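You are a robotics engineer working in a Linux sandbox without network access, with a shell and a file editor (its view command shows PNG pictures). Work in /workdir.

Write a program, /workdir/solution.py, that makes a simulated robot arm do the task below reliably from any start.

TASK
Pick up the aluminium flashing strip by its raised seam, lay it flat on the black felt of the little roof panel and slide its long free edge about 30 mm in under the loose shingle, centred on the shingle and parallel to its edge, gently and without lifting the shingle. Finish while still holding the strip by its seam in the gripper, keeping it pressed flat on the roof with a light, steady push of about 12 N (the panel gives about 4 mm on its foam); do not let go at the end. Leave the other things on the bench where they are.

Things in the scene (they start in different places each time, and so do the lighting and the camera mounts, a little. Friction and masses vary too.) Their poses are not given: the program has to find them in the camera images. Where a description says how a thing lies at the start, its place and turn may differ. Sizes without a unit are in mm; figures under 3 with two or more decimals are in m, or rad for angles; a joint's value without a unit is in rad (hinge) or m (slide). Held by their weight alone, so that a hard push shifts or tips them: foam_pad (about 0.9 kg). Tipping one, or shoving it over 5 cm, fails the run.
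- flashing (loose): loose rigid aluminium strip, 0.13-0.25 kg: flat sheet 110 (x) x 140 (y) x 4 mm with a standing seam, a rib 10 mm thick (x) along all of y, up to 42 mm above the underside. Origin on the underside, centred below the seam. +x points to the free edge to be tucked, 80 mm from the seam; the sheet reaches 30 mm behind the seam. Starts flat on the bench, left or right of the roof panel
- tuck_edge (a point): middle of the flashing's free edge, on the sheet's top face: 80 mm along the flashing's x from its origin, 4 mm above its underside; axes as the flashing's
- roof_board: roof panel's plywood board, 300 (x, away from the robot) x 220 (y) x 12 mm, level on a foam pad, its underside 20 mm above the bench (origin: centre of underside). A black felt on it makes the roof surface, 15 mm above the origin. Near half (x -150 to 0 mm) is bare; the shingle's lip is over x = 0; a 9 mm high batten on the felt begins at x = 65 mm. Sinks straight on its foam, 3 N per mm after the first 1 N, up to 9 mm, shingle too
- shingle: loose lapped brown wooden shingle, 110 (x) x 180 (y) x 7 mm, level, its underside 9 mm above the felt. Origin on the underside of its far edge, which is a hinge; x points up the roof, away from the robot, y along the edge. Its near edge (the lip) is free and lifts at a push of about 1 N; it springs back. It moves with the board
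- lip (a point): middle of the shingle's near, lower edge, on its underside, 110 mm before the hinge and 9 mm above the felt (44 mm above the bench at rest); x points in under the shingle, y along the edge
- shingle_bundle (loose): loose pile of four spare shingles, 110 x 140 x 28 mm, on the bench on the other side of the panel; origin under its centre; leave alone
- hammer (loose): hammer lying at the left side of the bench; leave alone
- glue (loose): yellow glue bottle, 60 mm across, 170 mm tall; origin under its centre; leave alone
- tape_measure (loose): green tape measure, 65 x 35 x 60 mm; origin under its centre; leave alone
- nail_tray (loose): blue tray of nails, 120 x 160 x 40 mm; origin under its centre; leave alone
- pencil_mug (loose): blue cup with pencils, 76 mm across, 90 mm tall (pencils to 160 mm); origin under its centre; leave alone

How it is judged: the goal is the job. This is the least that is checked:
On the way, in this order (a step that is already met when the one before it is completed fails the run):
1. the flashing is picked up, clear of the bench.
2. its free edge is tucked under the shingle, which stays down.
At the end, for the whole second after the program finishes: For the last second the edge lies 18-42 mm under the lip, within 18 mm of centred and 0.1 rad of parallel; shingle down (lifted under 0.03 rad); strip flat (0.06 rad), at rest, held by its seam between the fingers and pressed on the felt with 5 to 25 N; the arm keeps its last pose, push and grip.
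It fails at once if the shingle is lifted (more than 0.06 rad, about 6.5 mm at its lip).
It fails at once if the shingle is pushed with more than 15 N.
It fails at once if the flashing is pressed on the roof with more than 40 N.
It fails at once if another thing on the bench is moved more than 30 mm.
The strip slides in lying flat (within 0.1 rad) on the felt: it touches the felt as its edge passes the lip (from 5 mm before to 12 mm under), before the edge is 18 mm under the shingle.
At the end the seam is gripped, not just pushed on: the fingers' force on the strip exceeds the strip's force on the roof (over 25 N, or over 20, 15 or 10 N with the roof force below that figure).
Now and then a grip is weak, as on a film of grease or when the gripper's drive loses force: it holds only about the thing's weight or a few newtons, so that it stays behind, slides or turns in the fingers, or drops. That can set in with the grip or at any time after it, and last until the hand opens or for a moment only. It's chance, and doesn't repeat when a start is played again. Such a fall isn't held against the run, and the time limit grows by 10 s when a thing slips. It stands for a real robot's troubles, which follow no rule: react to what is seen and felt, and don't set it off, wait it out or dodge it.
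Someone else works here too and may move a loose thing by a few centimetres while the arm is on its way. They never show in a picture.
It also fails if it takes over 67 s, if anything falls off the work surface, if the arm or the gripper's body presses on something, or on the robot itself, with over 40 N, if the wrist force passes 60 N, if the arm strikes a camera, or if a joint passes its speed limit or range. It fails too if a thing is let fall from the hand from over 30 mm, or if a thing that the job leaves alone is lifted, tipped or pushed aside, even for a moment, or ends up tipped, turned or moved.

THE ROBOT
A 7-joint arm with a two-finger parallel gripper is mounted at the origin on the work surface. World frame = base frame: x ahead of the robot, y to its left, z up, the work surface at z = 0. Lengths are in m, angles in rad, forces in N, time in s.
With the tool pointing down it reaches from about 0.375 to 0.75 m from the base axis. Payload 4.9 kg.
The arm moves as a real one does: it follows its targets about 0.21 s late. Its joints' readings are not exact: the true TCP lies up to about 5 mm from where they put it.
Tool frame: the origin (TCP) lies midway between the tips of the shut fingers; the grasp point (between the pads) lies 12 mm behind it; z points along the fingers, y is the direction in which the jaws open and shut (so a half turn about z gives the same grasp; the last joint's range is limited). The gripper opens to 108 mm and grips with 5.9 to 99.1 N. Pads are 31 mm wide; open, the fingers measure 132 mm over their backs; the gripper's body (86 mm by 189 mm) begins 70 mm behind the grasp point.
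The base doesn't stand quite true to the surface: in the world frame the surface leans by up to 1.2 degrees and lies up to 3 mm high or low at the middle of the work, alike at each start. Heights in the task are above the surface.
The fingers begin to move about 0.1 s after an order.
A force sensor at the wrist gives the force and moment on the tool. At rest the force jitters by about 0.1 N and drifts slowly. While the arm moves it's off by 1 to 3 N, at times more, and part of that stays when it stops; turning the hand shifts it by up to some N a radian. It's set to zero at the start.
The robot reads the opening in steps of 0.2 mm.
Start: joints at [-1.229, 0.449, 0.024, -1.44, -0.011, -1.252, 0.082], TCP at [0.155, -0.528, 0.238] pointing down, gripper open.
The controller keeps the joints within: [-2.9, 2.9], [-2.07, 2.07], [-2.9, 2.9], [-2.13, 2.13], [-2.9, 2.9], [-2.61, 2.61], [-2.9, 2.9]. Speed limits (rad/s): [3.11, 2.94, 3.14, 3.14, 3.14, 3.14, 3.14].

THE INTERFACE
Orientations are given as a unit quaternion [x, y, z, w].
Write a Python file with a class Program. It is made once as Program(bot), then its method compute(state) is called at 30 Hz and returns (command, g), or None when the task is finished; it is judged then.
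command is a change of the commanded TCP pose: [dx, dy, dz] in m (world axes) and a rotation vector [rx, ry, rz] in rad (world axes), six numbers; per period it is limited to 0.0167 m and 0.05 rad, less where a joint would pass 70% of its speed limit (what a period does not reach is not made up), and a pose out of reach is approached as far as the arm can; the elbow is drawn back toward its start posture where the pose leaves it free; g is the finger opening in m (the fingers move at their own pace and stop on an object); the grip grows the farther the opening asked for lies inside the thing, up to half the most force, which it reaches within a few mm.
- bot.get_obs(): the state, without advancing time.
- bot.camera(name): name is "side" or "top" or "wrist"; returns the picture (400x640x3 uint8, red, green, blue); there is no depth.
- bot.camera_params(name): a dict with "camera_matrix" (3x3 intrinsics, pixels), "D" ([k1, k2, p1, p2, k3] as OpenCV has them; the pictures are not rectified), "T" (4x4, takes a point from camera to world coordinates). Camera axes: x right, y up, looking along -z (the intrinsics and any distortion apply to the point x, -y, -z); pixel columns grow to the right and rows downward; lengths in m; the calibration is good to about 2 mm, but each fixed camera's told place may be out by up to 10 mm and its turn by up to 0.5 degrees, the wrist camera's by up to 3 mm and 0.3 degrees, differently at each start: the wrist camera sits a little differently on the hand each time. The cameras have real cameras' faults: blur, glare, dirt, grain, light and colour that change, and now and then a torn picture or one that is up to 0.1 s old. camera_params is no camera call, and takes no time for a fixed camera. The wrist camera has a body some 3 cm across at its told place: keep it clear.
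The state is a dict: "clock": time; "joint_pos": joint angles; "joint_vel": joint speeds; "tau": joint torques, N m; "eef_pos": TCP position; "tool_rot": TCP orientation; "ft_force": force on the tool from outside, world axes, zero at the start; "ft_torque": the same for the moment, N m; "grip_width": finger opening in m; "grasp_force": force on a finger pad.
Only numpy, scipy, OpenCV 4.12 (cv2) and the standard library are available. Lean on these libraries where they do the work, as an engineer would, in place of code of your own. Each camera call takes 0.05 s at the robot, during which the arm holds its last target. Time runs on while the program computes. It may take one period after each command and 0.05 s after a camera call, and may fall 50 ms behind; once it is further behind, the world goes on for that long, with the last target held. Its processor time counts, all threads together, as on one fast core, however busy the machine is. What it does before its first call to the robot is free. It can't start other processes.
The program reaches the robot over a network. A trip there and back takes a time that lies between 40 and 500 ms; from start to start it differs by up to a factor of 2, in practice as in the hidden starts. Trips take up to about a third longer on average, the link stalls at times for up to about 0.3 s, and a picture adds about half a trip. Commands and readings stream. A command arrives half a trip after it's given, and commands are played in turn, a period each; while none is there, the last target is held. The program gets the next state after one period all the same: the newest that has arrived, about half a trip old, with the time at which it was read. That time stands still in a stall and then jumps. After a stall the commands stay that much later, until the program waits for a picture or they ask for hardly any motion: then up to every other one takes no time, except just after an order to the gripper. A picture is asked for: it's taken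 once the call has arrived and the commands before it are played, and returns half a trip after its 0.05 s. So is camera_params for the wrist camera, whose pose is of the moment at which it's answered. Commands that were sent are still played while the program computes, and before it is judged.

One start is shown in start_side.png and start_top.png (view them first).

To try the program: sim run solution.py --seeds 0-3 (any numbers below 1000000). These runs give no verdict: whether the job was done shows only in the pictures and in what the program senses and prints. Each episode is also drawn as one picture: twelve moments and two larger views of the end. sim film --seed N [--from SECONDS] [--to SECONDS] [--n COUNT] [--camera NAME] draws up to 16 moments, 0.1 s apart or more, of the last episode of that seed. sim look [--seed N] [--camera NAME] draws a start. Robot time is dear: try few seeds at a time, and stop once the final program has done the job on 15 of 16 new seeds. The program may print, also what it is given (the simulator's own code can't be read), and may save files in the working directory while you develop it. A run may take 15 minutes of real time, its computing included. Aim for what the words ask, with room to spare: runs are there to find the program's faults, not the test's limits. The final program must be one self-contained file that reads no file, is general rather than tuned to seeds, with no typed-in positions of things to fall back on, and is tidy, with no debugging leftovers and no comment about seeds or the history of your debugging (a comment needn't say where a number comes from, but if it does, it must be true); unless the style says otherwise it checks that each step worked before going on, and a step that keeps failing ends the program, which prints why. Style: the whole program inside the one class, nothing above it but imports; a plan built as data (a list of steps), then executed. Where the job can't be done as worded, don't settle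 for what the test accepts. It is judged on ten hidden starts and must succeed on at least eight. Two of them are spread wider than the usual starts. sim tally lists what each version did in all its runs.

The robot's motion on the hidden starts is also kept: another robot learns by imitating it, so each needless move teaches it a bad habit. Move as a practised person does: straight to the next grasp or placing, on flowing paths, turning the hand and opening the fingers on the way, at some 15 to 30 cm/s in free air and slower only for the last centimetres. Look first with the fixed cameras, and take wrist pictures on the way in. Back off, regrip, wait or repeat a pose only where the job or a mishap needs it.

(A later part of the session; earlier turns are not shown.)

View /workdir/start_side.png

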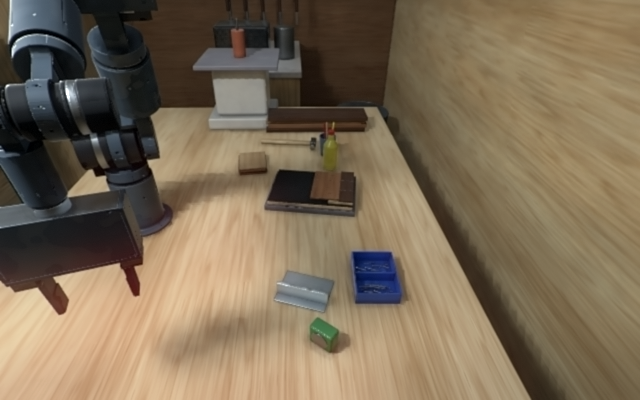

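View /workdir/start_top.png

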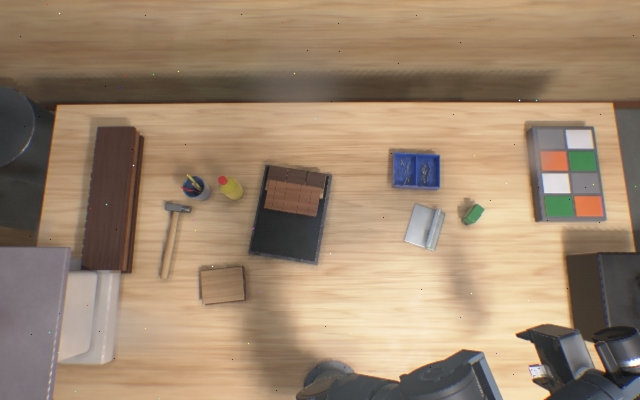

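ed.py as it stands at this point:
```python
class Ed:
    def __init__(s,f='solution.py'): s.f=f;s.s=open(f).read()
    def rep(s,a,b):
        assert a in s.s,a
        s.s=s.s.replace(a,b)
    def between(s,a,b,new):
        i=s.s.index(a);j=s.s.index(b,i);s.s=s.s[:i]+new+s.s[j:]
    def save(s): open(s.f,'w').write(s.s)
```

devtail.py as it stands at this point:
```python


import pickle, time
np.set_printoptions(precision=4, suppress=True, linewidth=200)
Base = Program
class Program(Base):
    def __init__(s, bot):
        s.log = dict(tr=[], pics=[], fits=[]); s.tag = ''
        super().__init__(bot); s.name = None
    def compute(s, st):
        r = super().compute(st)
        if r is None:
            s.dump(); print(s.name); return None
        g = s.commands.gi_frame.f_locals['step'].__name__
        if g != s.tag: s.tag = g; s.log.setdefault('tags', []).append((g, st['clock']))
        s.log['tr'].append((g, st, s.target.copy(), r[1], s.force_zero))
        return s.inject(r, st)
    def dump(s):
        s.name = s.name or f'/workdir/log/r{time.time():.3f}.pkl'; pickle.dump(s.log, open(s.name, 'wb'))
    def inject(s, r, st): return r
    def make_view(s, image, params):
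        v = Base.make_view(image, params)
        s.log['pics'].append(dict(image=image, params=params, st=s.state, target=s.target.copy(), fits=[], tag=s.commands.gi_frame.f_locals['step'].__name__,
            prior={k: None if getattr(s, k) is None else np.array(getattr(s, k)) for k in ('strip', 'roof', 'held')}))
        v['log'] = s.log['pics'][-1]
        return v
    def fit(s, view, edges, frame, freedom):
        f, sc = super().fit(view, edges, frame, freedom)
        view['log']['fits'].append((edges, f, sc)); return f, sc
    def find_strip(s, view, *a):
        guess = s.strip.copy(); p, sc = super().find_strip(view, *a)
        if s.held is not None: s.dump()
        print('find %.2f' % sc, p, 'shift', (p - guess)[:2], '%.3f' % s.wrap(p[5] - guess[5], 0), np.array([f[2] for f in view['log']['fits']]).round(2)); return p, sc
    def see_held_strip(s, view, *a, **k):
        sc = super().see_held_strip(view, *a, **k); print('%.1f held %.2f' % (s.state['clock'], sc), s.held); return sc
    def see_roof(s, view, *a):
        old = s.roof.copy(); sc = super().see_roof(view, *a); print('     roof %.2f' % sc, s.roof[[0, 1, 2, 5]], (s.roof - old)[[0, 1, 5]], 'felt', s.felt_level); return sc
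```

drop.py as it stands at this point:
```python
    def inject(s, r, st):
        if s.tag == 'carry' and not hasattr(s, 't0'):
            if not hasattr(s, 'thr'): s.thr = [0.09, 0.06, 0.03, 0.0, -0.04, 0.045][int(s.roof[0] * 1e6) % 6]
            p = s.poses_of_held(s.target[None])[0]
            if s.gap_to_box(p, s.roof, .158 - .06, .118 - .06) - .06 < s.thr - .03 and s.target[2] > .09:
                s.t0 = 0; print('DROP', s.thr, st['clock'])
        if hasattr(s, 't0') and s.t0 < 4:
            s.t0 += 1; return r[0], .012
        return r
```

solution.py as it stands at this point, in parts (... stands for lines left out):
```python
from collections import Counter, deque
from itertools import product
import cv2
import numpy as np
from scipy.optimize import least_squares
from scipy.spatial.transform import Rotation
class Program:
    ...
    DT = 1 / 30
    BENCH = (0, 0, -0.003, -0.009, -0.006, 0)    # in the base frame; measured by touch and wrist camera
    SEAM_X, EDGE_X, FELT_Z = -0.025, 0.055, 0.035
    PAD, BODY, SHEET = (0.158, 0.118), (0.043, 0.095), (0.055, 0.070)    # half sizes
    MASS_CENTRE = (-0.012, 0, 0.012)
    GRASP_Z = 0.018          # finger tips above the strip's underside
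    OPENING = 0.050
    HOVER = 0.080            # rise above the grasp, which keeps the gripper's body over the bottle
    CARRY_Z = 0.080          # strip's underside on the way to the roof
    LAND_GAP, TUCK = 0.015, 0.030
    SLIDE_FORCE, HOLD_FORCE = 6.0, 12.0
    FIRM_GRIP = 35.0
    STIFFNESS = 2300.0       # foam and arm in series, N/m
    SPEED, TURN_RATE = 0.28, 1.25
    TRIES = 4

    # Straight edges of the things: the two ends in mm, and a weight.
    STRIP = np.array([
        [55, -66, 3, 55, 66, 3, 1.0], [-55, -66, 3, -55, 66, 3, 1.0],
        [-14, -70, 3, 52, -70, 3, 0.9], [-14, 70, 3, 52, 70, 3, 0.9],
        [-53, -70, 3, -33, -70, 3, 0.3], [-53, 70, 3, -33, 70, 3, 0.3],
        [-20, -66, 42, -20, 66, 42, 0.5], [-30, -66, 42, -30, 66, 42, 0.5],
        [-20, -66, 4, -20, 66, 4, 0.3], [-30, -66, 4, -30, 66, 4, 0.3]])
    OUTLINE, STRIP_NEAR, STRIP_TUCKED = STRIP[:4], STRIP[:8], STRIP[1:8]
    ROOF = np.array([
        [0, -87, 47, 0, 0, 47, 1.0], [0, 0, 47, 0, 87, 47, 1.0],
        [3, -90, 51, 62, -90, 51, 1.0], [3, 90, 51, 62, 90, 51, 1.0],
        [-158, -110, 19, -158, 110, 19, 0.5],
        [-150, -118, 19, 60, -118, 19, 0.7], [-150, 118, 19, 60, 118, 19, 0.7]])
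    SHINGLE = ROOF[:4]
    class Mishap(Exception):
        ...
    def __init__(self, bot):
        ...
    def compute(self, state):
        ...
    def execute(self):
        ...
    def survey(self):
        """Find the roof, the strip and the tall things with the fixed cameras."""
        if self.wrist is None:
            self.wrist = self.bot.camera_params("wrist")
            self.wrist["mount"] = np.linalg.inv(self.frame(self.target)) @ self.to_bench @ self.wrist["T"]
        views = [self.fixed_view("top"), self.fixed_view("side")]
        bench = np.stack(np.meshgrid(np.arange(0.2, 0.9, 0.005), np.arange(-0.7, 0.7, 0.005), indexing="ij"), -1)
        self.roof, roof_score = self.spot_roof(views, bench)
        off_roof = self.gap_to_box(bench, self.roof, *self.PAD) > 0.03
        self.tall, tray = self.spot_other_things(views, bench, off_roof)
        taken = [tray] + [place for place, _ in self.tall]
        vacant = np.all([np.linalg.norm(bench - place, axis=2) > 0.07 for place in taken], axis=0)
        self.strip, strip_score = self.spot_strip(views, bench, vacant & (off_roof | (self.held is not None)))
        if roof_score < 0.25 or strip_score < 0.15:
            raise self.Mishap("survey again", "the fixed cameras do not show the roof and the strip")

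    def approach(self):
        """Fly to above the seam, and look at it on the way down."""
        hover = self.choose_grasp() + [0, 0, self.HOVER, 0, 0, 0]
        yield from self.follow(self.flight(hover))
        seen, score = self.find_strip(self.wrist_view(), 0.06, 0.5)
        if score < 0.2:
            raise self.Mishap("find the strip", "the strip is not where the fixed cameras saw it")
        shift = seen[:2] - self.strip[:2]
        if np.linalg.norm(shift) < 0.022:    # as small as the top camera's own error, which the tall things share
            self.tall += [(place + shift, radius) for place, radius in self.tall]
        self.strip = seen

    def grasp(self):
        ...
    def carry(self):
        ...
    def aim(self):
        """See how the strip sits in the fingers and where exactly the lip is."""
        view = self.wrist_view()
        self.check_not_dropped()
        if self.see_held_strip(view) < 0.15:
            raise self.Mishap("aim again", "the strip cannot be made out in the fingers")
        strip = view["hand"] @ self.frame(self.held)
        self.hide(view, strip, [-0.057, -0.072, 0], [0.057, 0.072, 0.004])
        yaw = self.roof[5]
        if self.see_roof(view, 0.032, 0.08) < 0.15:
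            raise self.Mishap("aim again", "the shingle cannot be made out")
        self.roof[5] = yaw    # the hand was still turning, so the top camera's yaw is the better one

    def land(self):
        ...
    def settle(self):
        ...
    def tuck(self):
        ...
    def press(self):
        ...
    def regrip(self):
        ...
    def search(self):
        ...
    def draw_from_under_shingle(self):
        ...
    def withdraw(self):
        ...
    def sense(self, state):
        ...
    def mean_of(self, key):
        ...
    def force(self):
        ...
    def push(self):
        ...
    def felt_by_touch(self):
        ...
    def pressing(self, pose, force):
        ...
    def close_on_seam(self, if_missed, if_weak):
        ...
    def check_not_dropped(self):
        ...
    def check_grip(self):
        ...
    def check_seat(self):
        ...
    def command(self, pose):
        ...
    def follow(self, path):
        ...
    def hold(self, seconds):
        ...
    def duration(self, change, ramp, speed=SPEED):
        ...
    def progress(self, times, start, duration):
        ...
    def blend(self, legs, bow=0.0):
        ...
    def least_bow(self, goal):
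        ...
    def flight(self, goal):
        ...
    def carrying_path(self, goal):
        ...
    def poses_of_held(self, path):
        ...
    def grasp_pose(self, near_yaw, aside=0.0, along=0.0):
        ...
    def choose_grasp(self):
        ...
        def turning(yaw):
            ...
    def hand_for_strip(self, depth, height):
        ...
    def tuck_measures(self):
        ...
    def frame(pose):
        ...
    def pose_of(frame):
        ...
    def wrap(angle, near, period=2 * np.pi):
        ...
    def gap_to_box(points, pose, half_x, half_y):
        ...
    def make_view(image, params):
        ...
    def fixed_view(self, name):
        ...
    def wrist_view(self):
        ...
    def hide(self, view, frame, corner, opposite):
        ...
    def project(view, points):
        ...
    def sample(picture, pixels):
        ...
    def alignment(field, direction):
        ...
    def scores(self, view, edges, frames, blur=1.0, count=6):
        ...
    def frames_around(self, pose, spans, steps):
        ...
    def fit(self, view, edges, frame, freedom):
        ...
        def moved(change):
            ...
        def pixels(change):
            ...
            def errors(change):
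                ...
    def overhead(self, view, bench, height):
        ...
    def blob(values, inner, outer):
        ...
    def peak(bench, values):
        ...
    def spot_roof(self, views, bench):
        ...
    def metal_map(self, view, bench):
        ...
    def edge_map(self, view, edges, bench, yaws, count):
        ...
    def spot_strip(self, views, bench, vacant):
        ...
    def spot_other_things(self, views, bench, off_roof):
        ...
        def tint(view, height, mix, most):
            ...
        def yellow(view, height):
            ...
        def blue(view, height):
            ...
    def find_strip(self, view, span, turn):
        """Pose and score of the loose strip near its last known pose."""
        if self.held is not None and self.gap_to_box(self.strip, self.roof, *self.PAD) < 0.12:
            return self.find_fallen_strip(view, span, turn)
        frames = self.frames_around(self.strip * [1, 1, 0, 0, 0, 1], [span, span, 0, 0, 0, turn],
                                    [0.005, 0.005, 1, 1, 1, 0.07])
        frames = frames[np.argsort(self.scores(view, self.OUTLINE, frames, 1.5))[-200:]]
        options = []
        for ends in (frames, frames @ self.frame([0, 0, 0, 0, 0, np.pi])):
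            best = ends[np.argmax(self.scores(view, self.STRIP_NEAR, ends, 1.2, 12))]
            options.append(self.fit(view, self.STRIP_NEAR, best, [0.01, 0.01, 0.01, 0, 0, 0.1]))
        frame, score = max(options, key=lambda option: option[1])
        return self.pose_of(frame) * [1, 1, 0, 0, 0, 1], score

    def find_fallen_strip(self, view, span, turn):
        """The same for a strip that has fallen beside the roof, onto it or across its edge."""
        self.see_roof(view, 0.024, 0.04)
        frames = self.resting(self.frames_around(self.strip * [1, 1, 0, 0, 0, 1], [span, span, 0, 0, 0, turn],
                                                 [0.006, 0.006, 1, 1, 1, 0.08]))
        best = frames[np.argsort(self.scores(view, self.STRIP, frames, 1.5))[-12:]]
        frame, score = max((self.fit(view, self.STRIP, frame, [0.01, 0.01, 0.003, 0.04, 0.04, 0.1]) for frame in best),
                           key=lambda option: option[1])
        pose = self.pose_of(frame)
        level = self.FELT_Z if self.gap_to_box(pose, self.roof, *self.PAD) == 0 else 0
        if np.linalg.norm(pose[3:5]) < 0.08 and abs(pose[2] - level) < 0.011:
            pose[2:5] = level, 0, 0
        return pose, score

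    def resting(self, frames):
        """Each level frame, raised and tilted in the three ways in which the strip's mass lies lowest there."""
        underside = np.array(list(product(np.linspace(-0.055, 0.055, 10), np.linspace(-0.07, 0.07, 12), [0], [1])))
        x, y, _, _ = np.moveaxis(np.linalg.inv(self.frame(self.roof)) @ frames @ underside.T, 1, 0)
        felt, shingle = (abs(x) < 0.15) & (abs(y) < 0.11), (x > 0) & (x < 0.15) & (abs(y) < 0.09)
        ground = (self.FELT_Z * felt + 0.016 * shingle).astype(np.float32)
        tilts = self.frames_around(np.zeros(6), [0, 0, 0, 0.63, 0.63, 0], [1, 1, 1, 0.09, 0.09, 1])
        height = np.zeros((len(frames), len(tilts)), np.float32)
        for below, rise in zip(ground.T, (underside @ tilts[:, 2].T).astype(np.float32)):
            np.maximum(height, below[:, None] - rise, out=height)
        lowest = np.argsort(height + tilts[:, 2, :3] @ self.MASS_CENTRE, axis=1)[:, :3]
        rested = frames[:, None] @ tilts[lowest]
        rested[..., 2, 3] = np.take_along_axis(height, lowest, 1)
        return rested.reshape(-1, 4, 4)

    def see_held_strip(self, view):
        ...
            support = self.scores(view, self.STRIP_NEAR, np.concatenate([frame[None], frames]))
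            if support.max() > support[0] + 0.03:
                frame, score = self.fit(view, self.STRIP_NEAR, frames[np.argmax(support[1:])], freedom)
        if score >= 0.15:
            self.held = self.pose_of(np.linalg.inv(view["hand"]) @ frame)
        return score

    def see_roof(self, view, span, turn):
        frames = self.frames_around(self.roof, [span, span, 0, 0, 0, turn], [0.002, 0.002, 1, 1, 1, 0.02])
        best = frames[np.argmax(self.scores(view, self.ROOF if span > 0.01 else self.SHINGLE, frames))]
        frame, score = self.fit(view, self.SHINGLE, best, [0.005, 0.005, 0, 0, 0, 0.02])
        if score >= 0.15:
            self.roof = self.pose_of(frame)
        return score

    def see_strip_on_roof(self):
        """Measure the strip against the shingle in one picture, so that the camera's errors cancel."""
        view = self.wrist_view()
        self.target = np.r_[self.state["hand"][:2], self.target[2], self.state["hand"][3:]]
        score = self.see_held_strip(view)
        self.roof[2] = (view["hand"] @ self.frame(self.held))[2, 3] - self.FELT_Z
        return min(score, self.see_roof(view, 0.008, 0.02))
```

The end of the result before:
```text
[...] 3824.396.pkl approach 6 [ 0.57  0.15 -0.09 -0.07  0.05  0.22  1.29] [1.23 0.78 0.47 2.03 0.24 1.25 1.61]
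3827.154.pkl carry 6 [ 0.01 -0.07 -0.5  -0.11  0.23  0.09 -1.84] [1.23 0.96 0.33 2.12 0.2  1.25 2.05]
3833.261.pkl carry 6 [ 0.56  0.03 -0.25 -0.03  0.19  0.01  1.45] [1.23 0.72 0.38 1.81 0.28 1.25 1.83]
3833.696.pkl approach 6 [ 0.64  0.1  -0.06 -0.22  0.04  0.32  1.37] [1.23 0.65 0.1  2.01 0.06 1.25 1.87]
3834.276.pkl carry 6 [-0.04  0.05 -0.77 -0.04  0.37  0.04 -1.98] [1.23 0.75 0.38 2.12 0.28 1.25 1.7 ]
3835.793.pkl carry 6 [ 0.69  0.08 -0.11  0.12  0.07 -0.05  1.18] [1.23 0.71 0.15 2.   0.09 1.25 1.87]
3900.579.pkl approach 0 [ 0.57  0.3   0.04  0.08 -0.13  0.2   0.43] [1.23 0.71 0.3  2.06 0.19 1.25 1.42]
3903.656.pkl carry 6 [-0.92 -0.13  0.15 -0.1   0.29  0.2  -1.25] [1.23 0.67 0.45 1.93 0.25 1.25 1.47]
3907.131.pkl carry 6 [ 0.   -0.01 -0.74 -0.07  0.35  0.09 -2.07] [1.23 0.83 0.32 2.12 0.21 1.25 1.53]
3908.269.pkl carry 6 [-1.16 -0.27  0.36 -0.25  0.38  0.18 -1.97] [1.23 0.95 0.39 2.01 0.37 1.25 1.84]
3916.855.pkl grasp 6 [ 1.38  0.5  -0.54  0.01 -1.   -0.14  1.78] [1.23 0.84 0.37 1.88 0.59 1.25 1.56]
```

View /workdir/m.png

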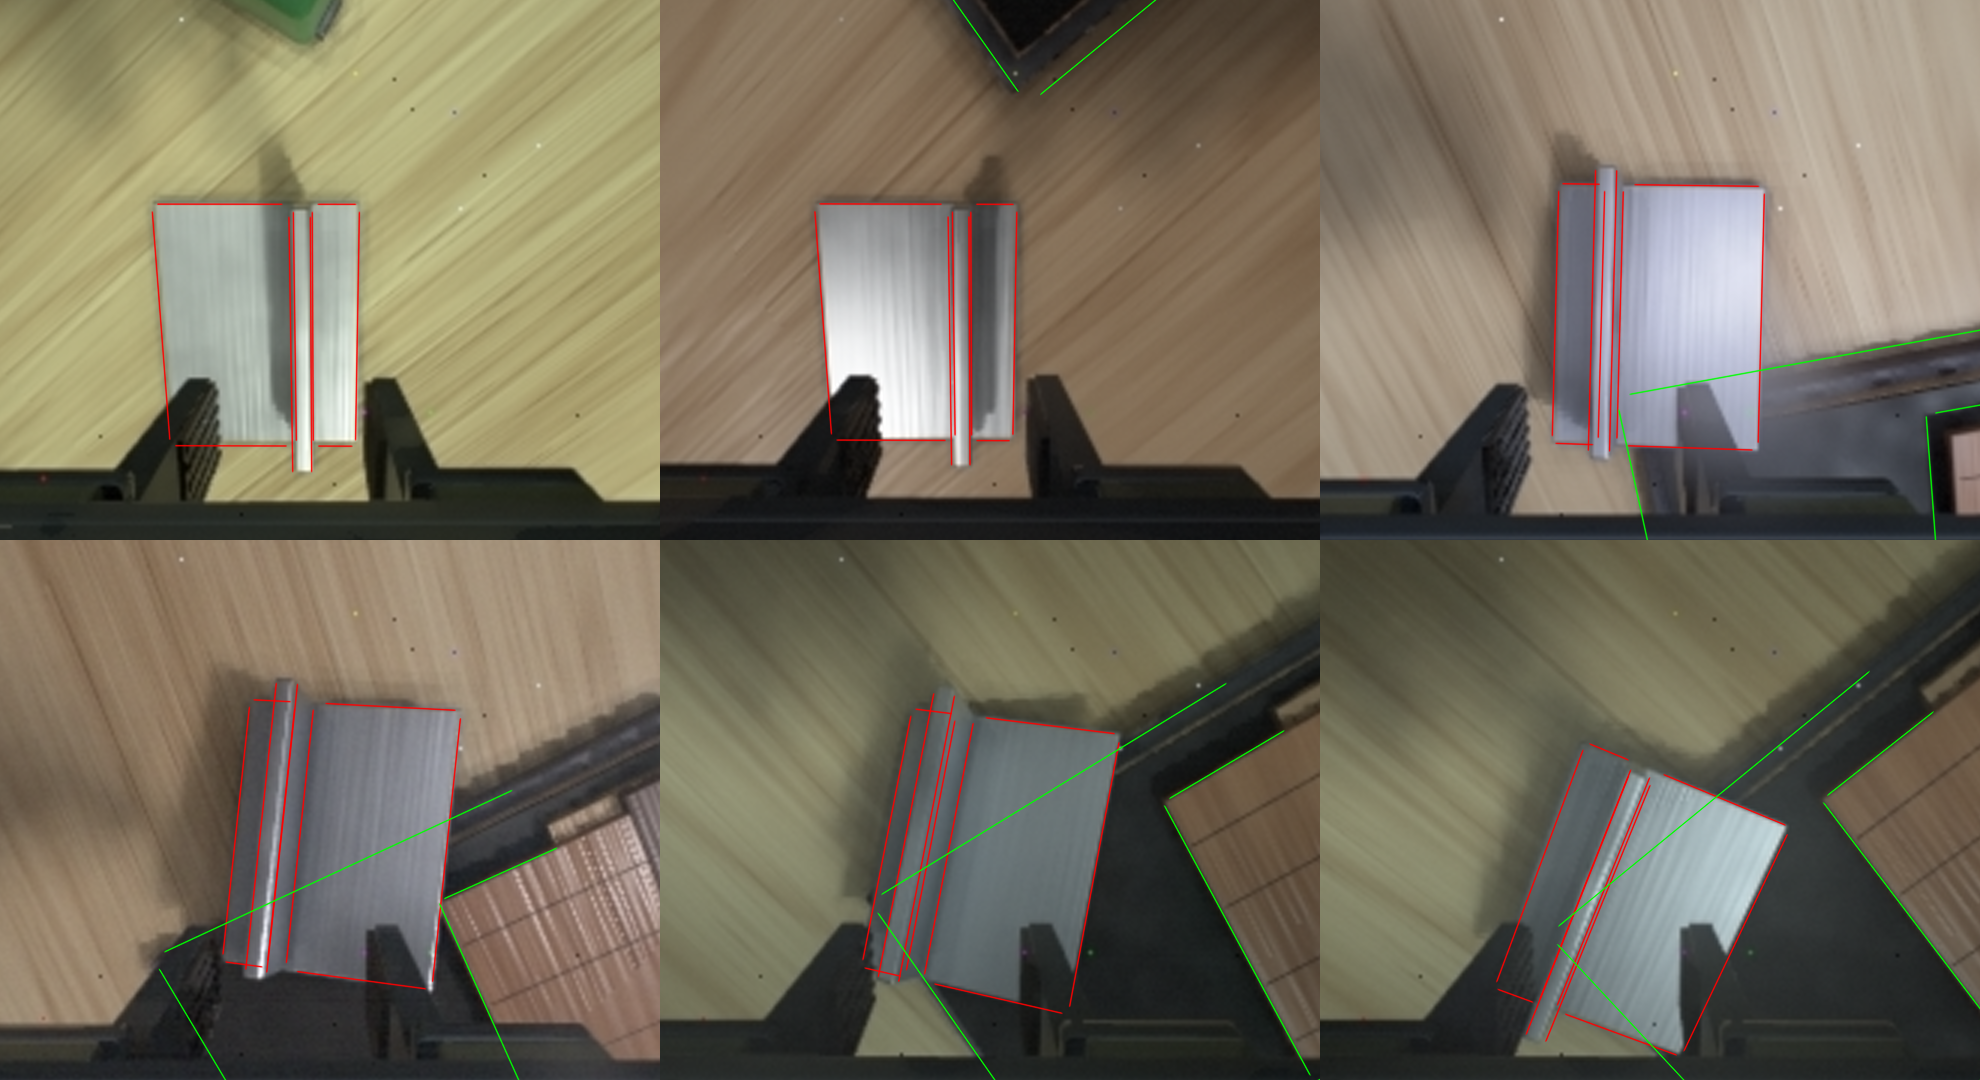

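```bash
cd /workdir; python3 - <<'E'
from ed import Ed
e=Ed()
e.between("    def see_roof","    def see_strip_on_roof",'''    def find_roof(self, view, span, turn):
        """Pose and score of the roof near its last known pose, which stands if the picture is poor."""
        frames = self.frames_around(self.roof, [span, span, 0, 0, 0, turn], [0.002, 0.002, 1, 1, 1, 0.02])
        best = frames[np.argmax(self.scores(view, self.ROOF if span > 0.01 else self.SHINGLE, frames))]
        frame, score = self.fit(view, self.SHINGLE, best, [0.005, 0.005, 0, 0, 0, 0.02])
        return self.pose_of(frame) if score >= self.FAIR_MATCH else self.roof, score

''')
e.rep("        return min(score, self.see_roof(view, 0.008, 0.02))","        self.roof, roof_score = self.find_roof(view, 0.008, 0.02)\n        return min(score, roof_score)")
e.between("        yaw = self.roof[5]\n","    def land",'''        roof, score = self.find_roof(view, 0.032, 0.08)
        if score < self.FAIR_MATCH:
            raise self.Mishap("aim again", "the shingle cannot be made out")
        self.roof[:2] = roof[:2]    # the hand was still turning, so the top camera's yaw is the better one

''')
e.rep('''        self.see_roof(view, 0.024, 0.04)
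        frames = self.resting(self.frames_around(self.strip * [1, 1, 0, 0, 0, 1], [span, span, 0, 0, 0, turn],
                                                 [0.006, 0.006, 1, 1, 1, 0.08]))
''','''        frames = self.frames_around(self.strip * [1, 1, 0, 0, 0, 1], [span, span, 0, 0, 0, turn],
                                    [0.006, 0.006, 1, 1, 1, 0.08])
        frames = self.resting(frames, self.find_roof(view, 0.02, 0.02)[0])
''')
e.rep("def resting(self, frames):","def resting(self, frames, roof):");e.rep("np.linalg.inv(self.frame(self.roof)) @ frames","np.linalg.inv(self.frame(roof)) @ frames")
e.rep("    TRIES = 4\n","    FAIR_MATCH, GOOD_MATCH = 0.15, 0.22    # edge support, from 0 to 1\n    TRIES = 4\n")
e.rep("< 0.15:","< self.FAIR_MATCH:");e.rep(">= 0.15:",">= self.FAIR_MATCH:");e.rep("< 0.22:","< self.GOOD_MATCH:");e.rep("score < 0.2:","score < self.GOOD_MATCH:");e.rep("roof_score < 0.25","roof_score < self.GOOD_MATCH")
e.rep("0.28, 1.25","0.28, 1.12")
e.save()
e=Ed('devtail.py')
e.rep("def see_roof(s","def find_roof(s");e.rep("sc = super().see_roof(view, *a)","r, sc = super().find_roof(view, *a)");e.rep("s.roof[[0, 1, 2, 5]], (s.roof - old)","r[[0, 1, 2, 5]], (r - old)");e.rep("s.felt_level); return sc","s.felt_level); return r, sc")
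e.save()
E
sed -i 's/\[0.09, 0.06, 0.03, 0.0, -0.04, 0.045\]/[0.09, 0.06, 0.03, 0.0, 0.075, 0.045]/; s/> .09:/> .085:/' drop.py; cat solution.py devtail.py drop.py > dev.py; sim run dev.py --seeds 16,19-23 | grep -v "held\|roof "
```

```text
seed 16: ran (20.32 s, 1.05 s of it while the program computed)
  peaks (forces smoothed over 0.04 s; joint_speed as a share of its limit): {'wrist_N': 12.48, 'joint_speed': 0.48}; upsets: ['flashing was moved 20 mm at 2.5 s']
  printed:
    find 0.61 [ 0.5679 -0.1873 -0.      0.      0.      1.2675] shift [0.032 0.   ] 0.001 [0.61 0.47]
    DROP 0.09 6.0583
    6.5 s, 'carry': the strip has left the fingers; find the strip.
    find 0.52 [ 0.5405 -0.1333  0.0202  0.2528 -0.1945  0.963 ] shift [ 0.0069 -0.0177] 0.074 [0.16 0.5  0.5  0.49 0.51 0.51 0.48 0.52 0.51 0.51 0.51 0.51 0.5 ]
    find 0.51 [ 0.5389 -0.1318  0.017   0.2836 -0.2254  0.9271] shift [-0.0017  0.0015] -0.036 [0.16 0.47 0.51 0.46 0.5  0.46 0.45 0.51 0.49 0.51 0.48 0.51 0.51]
    Done: the edge is 30.5 mm under the lip, 0.0 mm off centre, 0.005 rad off parallel, pressed with 12.3 N.
    /workdir/log/r1799224017.271.pkl
seed 19: ran (21.33 s, 1.02 s of it while the program computed)
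  peaks (forces smoothed over 0.04 s; joint_speed as a share of its limit): {'wrist_N': 12.25, 'joint_speed': 0.45}
  printed:
    find 0.65 [ 0.5621  0.3062 -0.      0.      0.     -2.4075] shift [ 0.0025 -0.0044] -0.001 [0.65 0.54]
    DROP 0.0 9.5667
    10.0 s, 'carry': the strip has left the fingers; find the strip.
    find 0.58 [ 0.5353  0.0406  0.035   0.      0.     -0.8463] shift [0.0025 0.0153] -0.118 [0.53 0.42 0.49 0.55 0.47 0.56 0.44 0.49 0.45 0.48 0.54 0.5  0.58]
    Done: the edge is 31.8 mm under the lip, 0.2 mm off centre, 0.012 rad off parallel, pressed with 12.0 N.
    /workdir/log/r1799224019.743.pkl
seed 20: ran (23.07 s, 1.05 s of it while the program computed)
  peaks (forces smoothed over 0.04 s; joint_speed as a share of its limit): {'wrist_N': 13.62, 'joint_speed': 0.3}; upsets: ['flashing was moved 26 mm at 4.2 s']
  printed:
    find 0.35 [ 0.521   0.2573 -0.      0.      0.      0.395 ] shift [-0.0119  0.0246] -0.030 [0.35 0.28]
    DROP 0.06 8.2167
    8.8 s, 'carry': the strip has left the fingers; find the strip.
    find 0.54 [ 0.5016  0.0969  0.0241 -0.2776 -0.049   0.1749] shift [-0.0019  0.0201] 0.000 [0.82 0.54 0.48 0.52 0.51 0.54 0.54 0.54 0.47 0.53 0.52 0.54 0.54]
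    find 0.55 [ 0.5021  0.0986  0.0203 -0.285  -0.0549  0.1777] shift [0.0006 0.0017] 0.003 [0.83 0.43 0.54 0.54 0.48 0.54 0.43 0.55 0.43 0.54 0.54 0.54 0.55]
    Done: the edge is 27.4 mm under the lip, 0.4 mm off centre, 0.002 rad off parallel, pressed with 12.0 N.
    /workdir/log/r1799224018.575.pkl
seed 21: ran (24.81 s, 1.08 s of it while the program computed)
  peaks (forces smoothed over 0.04 s; joint_speed as a share of its limit): {'wrist_N': 12.73, 'joint_speed': 0.24}
  printed:
    find 0.55 [ 0.535   0.2715 -0.      0.      0.      2.8555] shift [-0.0059 -0.0077] 0.003 [0.55 0.42]
    DROP 0.045 8.4
    9.1 s, 'carry': the strip has left the fingers; find the strip.
    find 0.49 [ 0.4866  0.1827  0.0256 -0.2767  0.0531  2.1086] shift [0.0081 0.0104] 0.078 [0.82 0.44 0.47 0.48 0.48 0.47 0.48 0.48 0.46 0.48 0.49 0.49 0.49]
    find 0.61 [ 0.4849  0.1826  0.0226 -0.2615  0.0751  2.0934] shift [-0.0017 -0.0001] -0.015 [0.77 0.53 0.45 0.52 0.53 0.59 0.57 0.53 0.52 0.55 0.61 0.57 0.61]
    Done: the edge is 30.0 mm under the lip, -0.2 mm off centre, 0.001 rad off parallel, pressed with 12.0 N.
    /workdir/log/r1799224019.916.pkl
seed 22: ran (24.41 s, 1.1 s of it while the program computed)
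  peaks (forces smoothed over 0.04 s; joint_speed as a share of its limit): {'wrist_N': 12.94, 'joint_speed': 0.21}
  printed:
    find 0.53 [ 0.5252  0.2221 -0.      0.      0.      2.8175] shift [0.0101 0.0029] 0.014 [0.53 0.41]
    DROP 0.06 8.925
    9.4 s, 'carry': the strip has left the fingers; find the strip.
    find 0.51 [ 0.4714  0.0501  0.0189 -0.3243 -0.0209  1.5277] shift [0.0049 0.0107] 0.055 [0.86 0.49 0.41 0.4  0.51 0.5  0.47 0.51 0.48 0.51 0.48 0.5  0.49]
    find 0.60 [ 0.4712  0.0507  0.017  -0.3174 -0.0067  1.5085] shift [-0.0001  0.0006] -0.019 [0.78 0.52 0.59 0.56 0.53 0.54 0.49 0.58 0.56 0.59 0.56 0.54 0.6 ]
    Done: the edge is 29.9 mm under the lip, 0.1 mm off centre, 0.004 rad off parallel, pressed with 12.6 N.
    /workdir/log/r1799224033.393.pkl
seed 23: ran (22.62 s, 1.23 s of it while the program computed)
  peaks (forces smoothed over 0.04 s; joint_speed as a share of its limit): {'wrist_N': 13.44, 'joint_speed': 0.47}; upsets: ['flashing was moved 27 mm at 2.4 s']
  printed:
    find 0.55 [ 0.5858 -0.3168 -0.      0.      0.      0.9748] shift [0.026  0.0139] 0.005 [0.55 0.5 ]
    DROP 0.045 7.0583
    7.8 s, 'carry': the strip has left the fingers; find the strip.
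    find 0.56 [ 0.4916 -0.0168  0.0311  0.2848 -0.1311  0.1582] shift [ 0.0057 -0.0201] -0.005 [0.19 0.54 0.46 0.55 0.54 0.48 0.47 0.45 0.49 0.56 0.55 0.54 0.5 ]
    find 0.56 [ 0.4909 -0.021   0.0321  0.3079 -0.1686  0.1497] shift [-0.0008 -0.0042] -0.009 [0.13 0.53 0.44 0.44 0.56 0.51 0.56 0.49 0.56 0.54 0.51 0.56 0.51]
    Done: the edge is 30.0 mm under the lip, 0.3 mm off centre, -0.000 rad off parallel, pressed with 12.7 N.
    /workdir/log/r1799224033.949.pkl
seed 16 drawn, picture: /workdir/pics/film_51_16.png
seed 19 drawn, picture: /workdir/pics/film_51_19.png
seed 20 drawn, picture: /workdir/pics/film_51_20.png
seed 21 drawn, picture: /workdir/pics/film_51_21.png
seed 22 drawn, picture: /workdir/pics/film_51_22.png
seed 23 drawn, picture: /workdir/pics/film_51_23.png
6 run
```

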